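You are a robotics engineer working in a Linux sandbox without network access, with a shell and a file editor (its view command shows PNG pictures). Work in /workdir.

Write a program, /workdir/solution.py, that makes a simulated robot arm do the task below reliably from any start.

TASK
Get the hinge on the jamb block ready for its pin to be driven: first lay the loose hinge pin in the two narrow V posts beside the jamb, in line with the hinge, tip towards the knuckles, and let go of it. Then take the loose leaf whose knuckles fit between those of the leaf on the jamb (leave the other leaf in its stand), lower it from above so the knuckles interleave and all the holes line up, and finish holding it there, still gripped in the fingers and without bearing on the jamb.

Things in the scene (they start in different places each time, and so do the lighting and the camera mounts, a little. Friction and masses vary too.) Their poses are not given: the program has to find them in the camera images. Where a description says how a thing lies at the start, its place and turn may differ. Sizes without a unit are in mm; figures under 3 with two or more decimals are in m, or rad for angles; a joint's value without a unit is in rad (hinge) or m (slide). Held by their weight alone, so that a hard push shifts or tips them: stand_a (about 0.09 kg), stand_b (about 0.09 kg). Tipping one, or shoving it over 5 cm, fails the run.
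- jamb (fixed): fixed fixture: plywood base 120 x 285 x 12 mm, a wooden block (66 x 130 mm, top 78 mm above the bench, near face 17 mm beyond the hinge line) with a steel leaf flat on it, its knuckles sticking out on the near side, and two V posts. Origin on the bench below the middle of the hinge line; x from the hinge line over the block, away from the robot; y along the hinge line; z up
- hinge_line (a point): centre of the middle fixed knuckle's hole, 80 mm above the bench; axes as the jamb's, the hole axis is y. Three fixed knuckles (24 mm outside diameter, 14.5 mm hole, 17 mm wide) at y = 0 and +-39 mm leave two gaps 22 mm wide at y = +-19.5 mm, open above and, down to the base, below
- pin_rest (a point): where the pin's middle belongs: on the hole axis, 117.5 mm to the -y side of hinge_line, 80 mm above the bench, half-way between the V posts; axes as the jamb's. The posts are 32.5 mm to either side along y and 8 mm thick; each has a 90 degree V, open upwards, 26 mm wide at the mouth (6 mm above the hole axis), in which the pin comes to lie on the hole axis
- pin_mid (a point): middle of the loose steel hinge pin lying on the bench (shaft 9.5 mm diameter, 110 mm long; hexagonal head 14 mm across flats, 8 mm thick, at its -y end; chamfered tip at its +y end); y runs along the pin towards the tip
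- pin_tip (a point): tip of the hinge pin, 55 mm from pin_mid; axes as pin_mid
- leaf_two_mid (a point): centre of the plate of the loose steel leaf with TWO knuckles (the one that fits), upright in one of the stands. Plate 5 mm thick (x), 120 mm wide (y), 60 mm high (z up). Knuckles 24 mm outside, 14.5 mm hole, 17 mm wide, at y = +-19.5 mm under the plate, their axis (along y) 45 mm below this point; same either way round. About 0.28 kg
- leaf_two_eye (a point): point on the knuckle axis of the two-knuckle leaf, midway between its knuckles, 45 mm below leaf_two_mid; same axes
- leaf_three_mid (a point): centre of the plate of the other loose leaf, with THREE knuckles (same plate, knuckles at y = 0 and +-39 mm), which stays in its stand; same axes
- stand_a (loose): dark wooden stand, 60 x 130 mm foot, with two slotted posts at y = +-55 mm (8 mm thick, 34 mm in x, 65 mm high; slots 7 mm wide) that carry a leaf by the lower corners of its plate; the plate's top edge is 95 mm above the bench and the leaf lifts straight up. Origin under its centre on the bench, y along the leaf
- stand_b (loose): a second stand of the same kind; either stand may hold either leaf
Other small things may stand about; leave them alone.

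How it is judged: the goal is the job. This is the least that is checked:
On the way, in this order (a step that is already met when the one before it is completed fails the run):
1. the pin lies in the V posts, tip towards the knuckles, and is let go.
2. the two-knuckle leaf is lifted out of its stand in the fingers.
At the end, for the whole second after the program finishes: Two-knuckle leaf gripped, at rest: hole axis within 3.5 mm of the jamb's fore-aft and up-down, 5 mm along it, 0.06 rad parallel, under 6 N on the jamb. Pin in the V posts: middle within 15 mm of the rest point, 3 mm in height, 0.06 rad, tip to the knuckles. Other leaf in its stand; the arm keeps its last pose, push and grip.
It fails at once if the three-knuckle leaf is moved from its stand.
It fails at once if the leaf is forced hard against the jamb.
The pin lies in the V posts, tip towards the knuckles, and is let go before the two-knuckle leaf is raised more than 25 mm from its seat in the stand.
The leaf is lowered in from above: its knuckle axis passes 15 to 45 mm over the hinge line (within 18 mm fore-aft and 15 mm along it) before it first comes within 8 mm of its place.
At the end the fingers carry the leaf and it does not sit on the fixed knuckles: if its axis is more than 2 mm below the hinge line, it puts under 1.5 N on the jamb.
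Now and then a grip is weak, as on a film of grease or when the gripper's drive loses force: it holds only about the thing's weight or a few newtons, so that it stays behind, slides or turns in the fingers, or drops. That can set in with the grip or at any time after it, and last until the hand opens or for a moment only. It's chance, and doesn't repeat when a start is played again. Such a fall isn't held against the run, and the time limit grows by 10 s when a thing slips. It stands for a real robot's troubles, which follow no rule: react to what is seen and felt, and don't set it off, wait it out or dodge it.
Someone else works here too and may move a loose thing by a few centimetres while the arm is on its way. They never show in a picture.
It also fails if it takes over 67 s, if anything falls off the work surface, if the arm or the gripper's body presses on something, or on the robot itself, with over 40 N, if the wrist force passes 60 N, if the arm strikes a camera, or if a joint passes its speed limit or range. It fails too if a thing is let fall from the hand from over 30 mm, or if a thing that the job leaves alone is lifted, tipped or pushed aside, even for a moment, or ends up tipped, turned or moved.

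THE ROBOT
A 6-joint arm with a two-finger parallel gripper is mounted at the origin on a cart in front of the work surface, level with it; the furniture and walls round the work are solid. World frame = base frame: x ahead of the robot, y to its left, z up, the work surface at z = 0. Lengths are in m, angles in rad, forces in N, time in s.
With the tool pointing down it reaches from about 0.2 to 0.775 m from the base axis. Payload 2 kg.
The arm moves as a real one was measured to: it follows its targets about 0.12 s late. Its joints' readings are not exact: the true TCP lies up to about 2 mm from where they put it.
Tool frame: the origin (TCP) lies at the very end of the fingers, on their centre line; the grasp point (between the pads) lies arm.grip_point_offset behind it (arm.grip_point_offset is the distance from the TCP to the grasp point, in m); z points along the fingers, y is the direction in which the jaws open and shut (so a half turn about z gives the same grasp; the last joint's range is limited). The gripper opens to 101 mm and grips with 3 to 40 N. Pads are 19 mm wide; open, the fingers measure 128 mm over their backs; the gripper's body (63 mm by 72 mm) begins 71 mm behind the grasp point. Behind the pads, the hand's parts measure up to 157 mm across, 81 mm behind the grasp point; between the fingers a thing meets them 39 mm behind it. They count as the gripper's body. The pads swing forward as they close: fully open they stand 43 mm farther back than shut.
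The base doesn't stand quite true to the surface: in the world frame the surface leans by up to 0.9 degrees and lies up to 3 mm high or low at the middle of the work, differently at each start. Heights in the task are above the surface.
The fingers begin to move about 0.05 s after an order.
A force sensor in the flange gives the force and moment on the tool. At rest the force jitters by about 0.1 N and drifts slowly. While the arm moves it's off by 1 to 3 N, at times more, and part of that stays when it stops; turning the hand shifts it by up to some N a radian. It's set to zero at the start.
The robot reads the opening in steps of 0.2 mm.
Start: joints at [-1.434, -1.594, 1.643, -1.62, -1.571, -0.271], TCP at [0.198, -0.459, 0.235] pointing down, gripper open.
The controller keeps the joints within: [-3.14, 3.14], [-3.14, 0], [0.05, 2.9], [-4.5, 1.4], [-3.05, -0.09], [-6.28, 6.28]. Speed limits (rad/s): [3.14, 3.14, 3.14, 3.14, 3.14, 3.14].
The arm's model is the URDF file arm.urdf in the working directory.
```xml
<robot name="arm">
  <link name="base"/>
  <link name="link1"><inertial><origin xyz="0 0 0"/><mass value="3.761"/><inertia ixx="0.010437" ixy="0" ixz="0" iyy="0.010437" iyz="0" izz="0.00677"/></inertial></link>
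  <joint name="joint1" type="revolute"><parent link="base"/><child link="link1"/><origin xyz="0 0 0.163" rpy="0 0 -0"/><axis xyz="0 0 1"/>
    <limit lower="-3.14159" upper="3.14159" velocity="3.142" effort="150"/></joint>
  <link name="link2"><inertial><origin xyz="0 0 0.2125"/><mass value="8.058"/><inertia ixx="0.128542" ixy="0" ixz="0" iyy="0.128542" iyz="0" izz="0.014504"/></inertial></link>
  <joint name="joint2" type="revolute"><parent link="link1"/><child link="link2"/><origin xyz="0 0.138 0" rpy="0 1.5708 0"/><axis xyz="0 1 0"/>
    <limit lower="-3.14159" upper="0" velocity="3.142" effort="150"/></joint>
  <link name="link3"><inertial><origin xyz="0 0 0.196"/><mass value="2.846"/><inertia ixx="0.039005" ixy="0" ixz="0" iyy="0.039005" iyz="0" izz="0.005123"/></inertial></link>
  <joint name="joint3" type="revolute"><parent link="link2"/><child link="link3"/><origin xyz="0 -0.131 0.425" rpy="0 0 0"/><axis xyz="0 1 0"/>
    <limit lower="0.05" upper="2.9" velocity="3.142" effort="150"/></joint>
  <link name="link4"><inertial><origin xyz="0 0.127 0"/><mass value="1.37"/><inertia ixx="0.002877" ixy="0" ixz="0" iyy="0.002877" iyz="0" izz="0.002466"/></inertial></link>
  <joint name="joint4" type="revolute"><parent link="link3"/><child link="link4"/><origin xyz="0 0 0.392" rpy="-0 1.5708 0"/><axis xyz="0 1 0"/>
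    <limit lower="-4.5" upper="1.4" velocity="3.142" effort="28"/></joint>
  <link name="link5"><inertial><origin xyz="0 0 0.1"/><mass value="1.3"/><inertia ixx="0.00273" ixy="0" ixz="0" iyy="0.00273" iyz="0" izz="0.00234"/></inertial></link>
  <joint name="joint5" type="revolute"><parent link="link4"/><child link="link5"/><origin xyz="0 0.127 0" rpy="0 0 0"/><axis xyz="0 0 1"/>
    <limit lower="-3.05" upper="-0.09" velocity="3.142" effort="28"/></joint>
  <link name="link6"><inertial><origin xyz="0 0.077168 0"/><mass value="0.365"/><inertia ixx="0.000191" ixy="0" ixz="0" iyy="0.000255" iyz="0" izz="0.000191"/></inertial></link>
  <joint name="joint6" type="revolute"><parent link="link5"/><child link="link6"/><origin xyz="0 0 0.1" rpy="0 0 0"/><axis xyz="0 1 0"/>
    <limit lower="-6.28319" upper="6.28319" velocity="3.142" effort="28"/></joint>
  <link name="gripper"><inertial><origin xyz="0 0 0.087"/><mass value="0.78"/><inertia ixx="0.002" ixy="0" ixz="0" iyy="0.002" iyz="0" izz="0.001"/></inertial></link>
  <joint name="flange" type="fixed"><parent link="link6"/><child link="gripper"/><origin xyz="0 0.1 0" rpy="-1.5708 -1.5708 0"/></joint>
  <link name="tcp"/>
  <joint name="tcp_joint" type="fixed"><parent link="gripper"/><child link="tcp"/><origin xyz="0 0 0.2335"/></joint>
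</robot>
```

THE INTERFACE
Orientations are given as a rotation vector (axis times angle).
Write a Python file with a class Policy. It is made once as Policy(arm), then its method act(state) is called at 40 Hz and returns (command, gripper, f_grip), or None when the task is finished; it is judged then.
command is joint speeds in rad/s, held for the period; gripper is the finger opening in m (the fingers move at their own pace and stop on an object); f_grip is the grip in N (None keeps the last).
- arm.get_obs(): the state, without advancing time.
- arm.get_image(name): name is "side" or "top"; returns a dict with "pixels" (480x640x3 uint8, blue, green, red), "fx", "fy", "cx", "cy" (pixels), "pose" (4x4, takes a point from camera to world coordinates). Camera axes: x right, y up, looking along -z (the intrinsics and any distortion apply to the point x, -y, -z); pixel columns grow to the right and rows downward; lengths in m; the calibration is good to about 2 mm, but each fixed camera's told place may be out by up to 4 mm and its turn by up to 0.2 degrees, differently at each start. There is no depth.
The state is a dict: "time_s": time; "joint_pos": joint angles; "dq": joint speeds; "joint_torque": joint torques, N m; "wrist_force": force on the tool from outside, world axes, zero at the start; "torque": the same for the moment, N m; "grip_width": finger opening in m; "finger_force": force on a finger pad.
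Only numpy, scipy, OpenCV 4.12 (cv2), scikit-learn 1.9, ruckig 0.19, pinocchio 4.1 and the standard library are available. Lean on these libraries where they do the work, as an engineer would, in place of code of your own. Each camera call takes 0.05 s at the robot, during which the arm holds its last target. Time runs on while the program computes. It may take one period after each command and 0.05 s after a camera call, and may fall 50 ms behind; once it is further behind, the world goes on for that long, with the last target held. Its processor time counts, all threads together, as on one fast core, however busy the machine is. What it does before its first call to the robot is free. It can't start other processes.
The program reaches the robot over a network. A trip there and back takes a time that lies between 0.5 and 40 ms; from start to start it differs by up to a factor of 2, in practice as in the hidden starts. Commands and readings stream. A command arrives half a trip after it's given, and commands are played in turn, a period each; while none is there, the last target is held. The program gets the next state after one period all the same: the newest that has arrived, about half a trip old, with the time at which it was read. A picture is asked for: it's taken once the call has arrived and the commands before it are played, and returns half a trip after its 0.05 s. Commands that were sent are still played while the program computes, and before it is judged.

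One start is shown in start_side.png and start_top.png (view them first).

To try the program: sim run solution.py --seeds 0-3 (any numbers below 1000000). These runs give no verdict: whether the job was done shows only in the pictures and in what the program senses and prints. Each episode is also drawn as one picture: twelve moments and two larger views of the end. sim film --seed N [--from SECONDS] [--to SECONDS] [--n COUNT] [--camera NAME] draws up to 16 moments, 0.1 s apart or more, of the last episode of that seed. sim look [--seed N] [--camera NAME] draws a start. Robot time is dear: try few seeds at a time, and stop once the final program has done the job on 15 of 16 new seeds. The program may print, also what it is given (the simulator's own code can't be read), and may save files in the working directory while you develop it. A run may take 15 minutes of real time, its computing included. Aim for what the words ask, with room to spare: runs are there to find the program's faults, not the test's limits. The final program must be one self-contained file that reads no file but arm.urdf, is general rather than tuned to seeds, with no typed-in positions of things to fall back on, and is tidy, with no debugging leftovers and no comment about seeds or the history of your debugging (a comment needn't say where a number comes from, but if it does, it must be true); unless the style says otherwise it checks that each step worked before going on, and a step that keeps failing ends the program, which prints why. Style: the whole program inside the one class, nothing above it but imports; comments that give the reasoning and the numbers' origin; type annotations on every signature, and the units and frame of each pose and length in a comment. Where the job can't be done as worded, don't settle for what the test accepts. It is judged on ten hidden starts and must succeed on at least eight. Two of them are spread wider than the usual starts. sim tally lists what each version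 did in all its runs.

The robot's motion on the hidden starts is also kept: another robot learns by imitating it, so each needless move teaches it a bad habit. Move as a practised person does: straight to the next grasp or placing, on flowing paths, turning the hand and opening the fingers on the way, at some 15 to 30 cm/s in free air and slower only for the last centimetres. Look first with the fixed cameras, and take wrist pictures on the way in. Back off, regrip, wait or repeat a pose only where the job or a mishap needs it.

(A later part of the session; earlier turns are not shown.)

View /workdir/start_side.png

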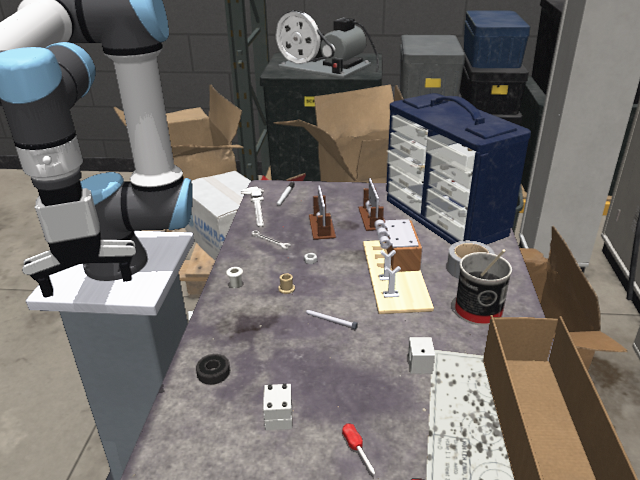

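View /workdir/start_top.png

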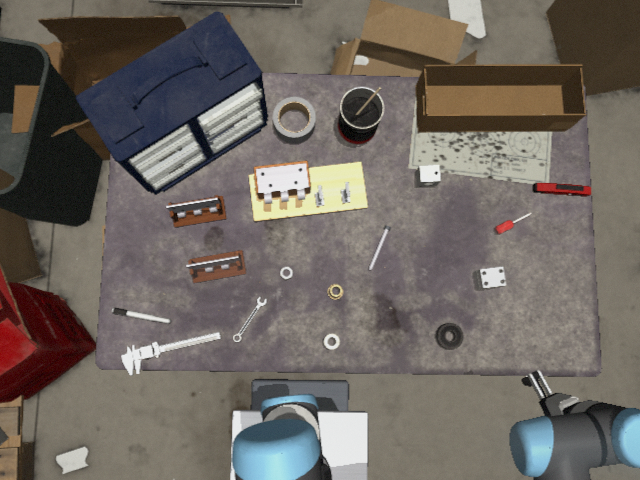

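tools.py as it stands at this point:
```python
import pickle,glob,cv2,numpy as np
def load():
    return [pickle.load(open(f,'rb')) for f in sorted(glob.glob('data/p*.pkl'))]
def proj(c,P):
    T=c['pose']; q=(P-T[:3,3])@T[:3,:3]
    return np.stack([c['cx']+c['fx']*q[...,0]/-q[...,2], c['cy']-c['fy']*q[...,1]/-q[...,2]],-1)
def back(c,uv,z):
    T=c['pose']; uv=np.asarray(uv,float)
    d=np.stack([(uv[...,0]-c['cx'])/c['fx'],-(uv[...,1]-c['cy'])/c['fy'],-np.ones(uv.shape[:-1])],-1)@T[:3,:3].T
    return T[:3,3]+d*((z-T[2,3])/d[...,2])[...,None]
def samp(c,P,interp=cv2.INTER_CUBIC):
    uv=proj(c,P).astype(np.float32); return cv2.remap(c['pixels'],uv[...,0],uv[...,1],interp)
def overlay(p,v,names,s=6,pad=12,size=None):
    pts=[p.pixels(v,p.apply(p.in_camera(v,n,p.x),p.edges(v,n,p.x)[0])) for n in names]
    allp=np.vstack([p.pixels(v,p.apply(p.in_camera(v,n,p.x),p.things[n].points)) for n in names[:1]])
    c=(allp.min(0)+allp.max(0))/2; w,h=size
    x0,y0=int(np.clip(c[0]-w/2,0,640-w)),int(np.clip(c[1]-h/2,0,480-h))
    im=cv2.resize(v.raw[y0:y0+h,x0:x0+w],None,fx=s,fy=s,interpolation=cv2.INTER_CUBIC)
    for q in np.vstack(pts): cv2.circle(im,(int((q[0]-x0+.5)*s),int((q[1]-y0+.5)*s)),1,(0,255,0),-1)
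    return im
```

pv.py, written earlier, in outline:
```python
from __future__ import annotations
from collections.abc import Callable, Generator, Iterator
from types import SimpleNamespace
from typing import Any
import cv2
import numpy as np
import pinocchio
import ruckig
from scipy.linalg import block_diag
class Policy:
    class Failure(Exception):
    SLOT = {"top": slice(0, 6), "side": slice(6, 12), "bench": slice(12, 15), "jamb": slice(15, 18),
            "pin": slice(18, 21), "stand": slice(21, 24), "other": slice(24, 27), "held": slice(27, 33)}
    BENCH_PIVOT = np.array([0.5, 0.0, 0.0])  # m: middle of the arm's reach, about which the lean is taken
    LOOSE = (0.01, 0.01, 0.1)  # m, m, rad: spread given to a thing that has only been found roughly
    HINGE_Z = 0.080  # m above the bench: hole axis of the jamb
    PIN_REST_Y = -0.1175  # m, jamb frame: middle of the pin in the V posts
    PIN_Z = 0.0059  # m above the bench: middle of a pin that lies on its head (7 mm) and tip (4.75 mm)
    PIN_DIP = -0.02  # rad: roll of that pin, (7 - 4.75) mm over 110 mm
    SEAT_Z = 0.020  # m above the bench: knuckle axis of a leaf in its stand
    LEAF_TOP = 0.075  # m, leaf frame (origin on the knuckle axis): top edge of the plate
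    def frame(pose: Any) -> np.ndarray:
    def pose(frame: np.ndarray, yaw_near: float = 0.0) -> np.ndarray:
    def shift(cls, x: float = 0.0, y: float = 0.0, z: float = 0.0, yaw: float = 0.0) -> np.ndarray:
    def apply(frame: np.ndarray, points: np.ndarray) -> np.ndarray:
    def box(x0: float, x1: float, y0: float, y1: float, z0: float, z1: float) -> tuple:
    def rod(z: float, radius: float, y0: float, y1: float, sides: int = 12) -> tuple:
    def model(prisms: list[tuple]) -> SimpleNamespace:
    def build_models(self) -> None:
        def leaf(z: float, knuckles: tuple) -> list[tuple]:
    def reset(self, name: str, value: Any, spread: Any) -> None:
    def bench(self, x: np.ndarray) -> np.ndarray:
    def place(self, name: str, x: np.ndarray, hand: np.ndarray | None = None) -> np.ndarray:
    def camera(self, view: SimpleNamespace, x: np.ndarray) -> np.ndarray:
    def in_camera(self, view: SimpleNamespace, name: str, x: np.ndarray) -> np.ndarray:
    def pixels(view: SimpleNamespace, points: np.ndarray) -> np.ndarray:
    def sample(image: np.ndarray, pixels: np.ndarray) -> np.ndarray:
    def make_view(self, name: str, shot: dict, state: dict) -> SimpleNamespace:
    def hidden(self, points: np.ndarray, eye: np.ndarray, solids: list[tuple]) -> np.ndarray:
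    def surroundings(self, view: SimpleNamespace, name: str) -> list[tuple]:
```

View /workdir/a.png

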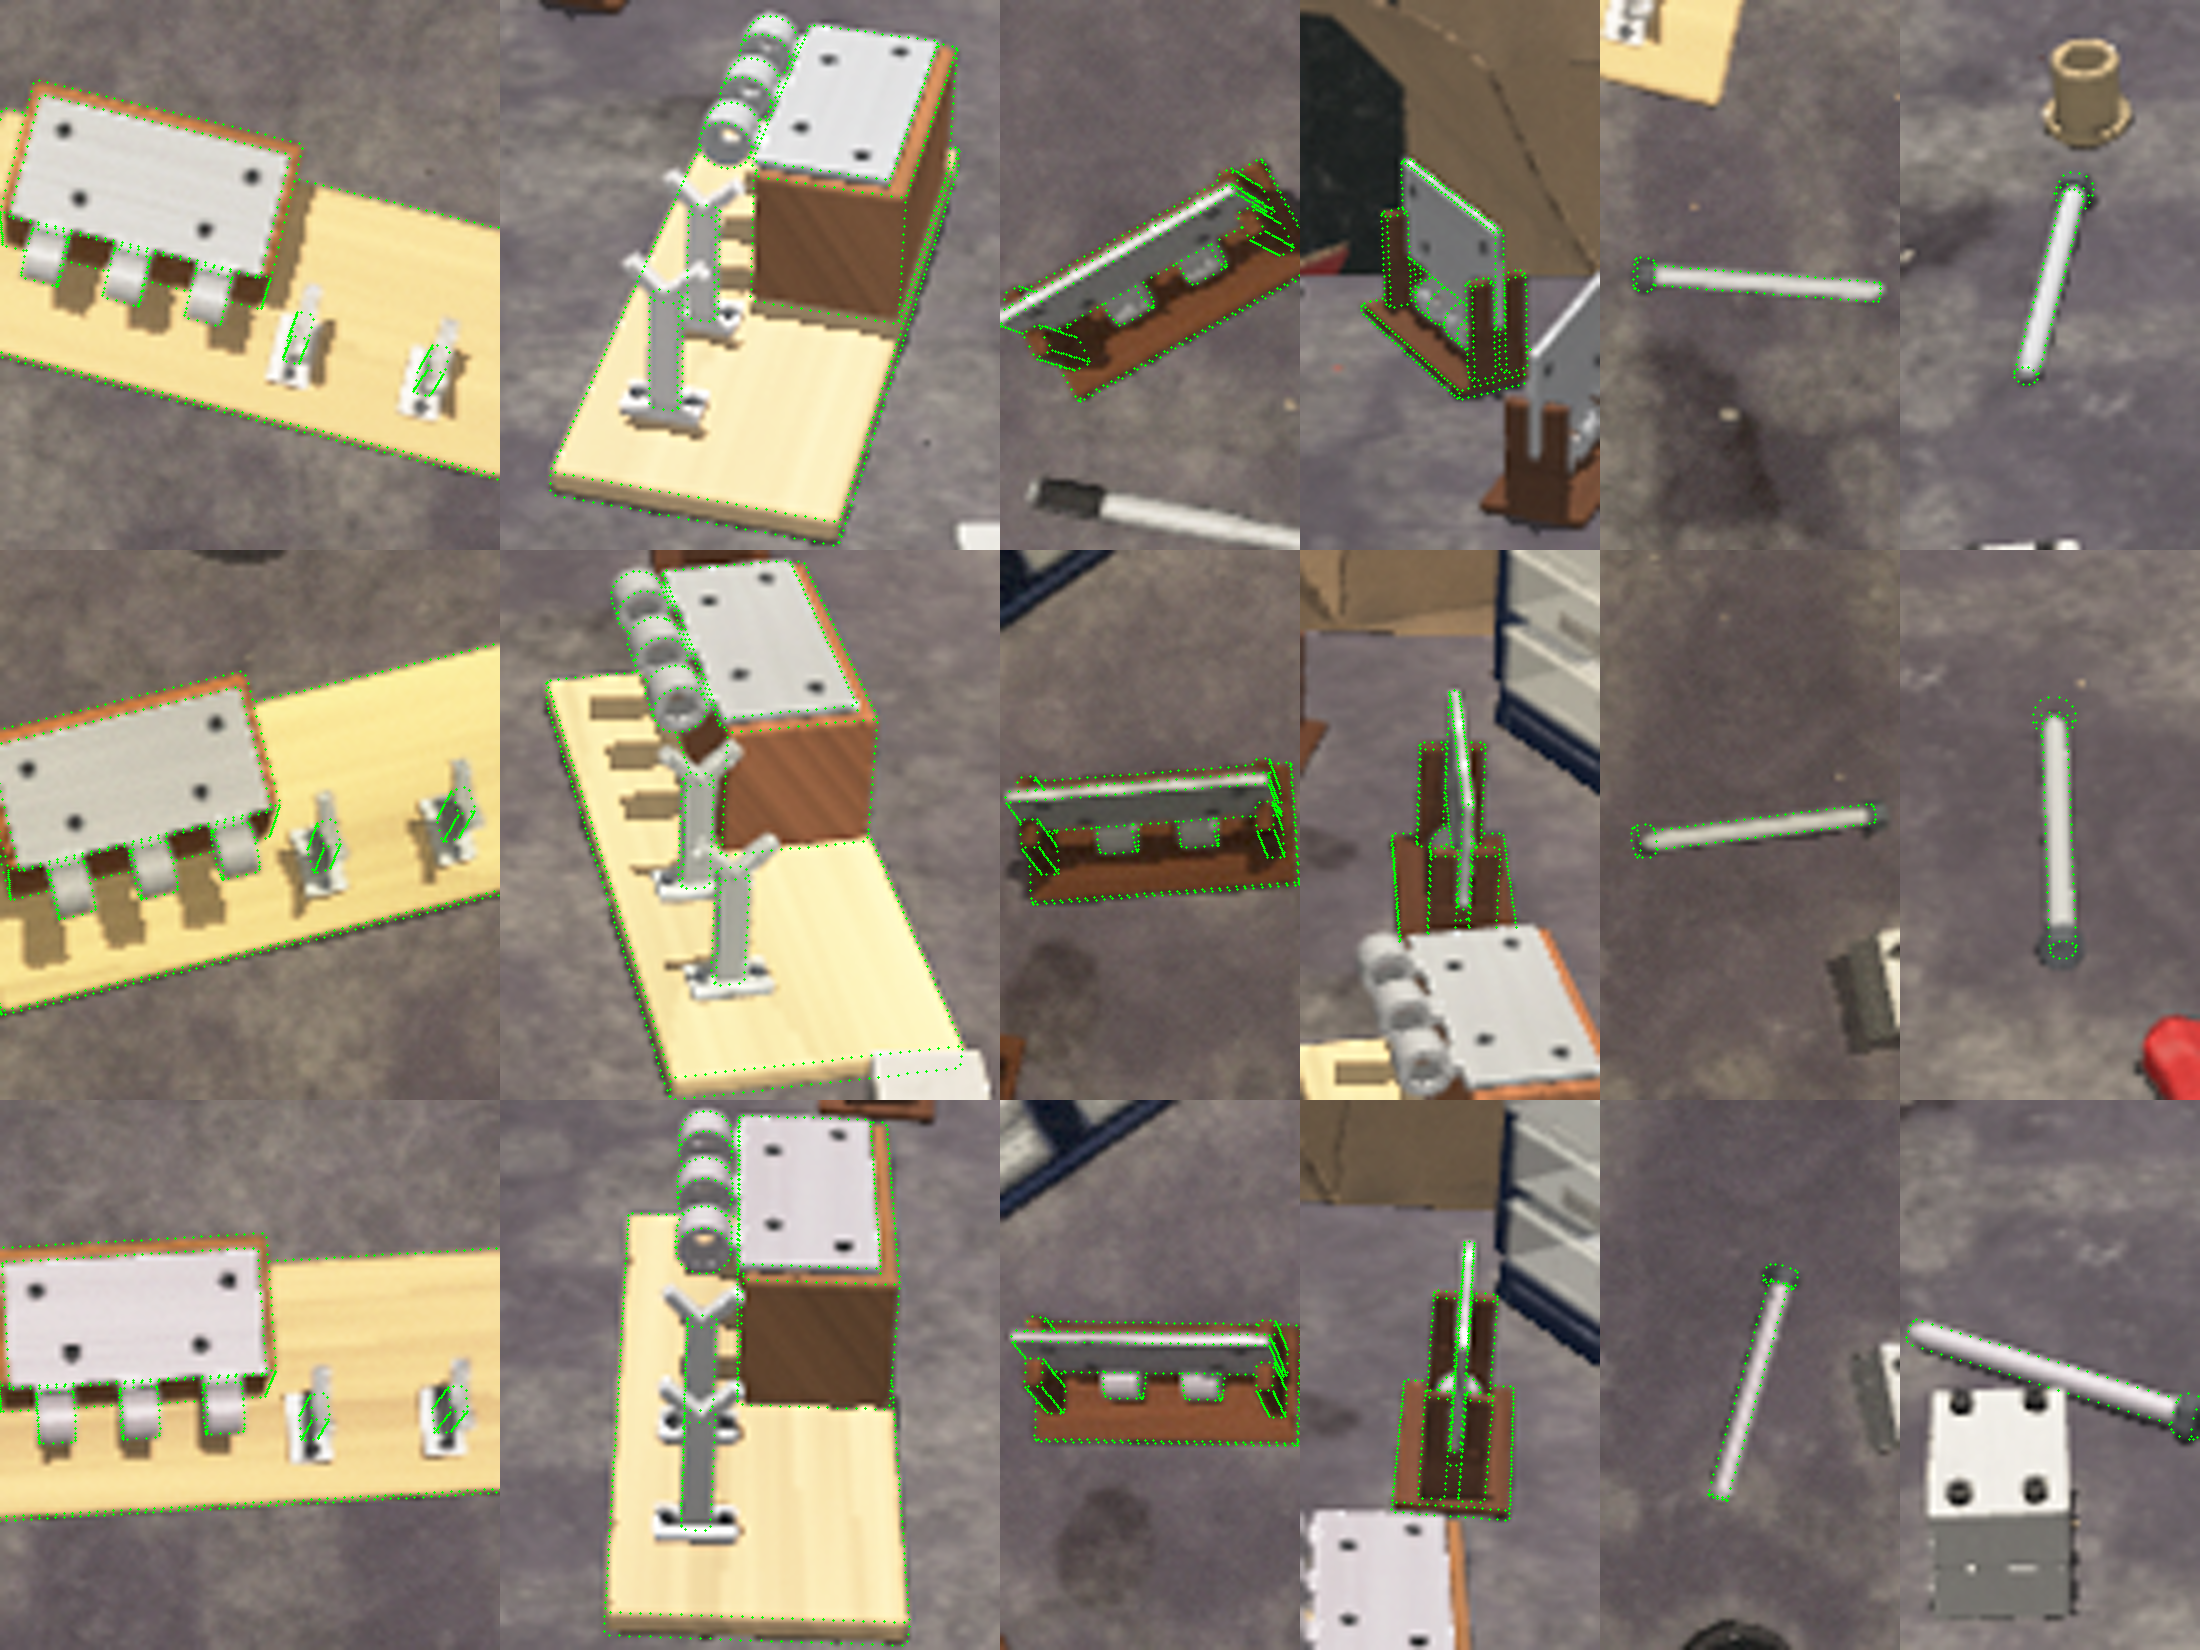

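```bash
cd /workdir; cat > t2.py <<'E'
from tools import *
import pv,time,io,contextlib
out=[]
for d in load():
    p=pv.Policy(None)
    V=[p.make_view(n,d[n],d['s']) for n in ('top','side')]
    with contextlib.redirect_stdout(io.StringIO()): p.survey(*V)
    Y,X=np.meshgrid(np.arange(-.09,.09,.0002),np.arange(-.011,.011,.0002))
    P=np.stack([X,Y,0*X],-1)
    r=[p.sample(v.raw,p.pixels(v,p.apply(p.in_camera(v,'pin',p.x),P))) for v in V]
    out.append(np.hstack(r))
    print([[r_[45:65,a:a+20].mean((0,1)).round().astype(int).tolist() for a in (145,440,735)] for r_ in r])
cv2.imwrite('a.png',np.vstack(out))
E
OMP_NUM_THREADS=1 python t2.py
```

View /workdir/a.png

```text
[[[97, 97, 97], [200, 206, 208], [99, 98, 106]], [[207, 207, 207], [227, 226, 227], [83, 79, 84]]]
[[[111, 119, 125], [179, 195, 199], [99, 103, 102]], [[148, 151, 156], [206, 214, 217], [91, 88, 87]]]
[[[95, 93, 93], [188, 186, 198], [98, 99, 108]], [[80, 78, 77], [199, 197, 205], [105, 102, 110]]]
[[[103, 102, 102], [195, 206, 213], [91, 96, 106]], [[81, 76, 73], [201, 202, 204], [109, 106, 114]]]
[[[105, 108, 105], [201, 200, 207], [105, 108, 119]], [[90, 91, 90], [194, 190, 198], [119, 121, 131]]]
[[[89, 90, 94], [191, 194, 208], [92, 92, 106]], [[102, 100, 104], [242, 241, 248], [113, 109, 125]]]
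[[[86, 83, 91], [185, 181, 188], [77, 74, 78]], [[103, 94, 102], [234, 226, 232], [134, 125, 129]]]
[[[85, 81, 82], [159, 166, 169], [98, 103, 111]], [[122, 121, 120], [215, 219, 217], [125, 123, 131]]]
[[[96, 101, 104], [221, 223, 226], [111, 124, 139]], [[111, 117, 123], [220, 224, 230], [117, 125, 138]]]
[[[88, 86, 96], [216, 220, 224], [98, 94, 95]], [[104, 101, 109], [194, 195, 197], [113, 110, 113]]]
[[[103, 99, 99], [208, 215, 215], [97, 94, 106]], [[104, 101, 101], [211, 212, 211], [113, 108, 120]]]
[[[127, 131, 133], [205, 207, 213], [95, 97, 109]], [[111, 117, 123], [210, 211, 215], [113, 118, 128]]]
[[[113, 110, 108], [215, 220, 218], [111, 112, 122]], [[70, 66, 65], [235, 237, 234], [151, 150, 154]]]
[[[106, 104, 105], [207, 216, 212], [101, 99, 107]], [[163, 165, 161], [238, 241, 237], [115, 109, 117]]]
```

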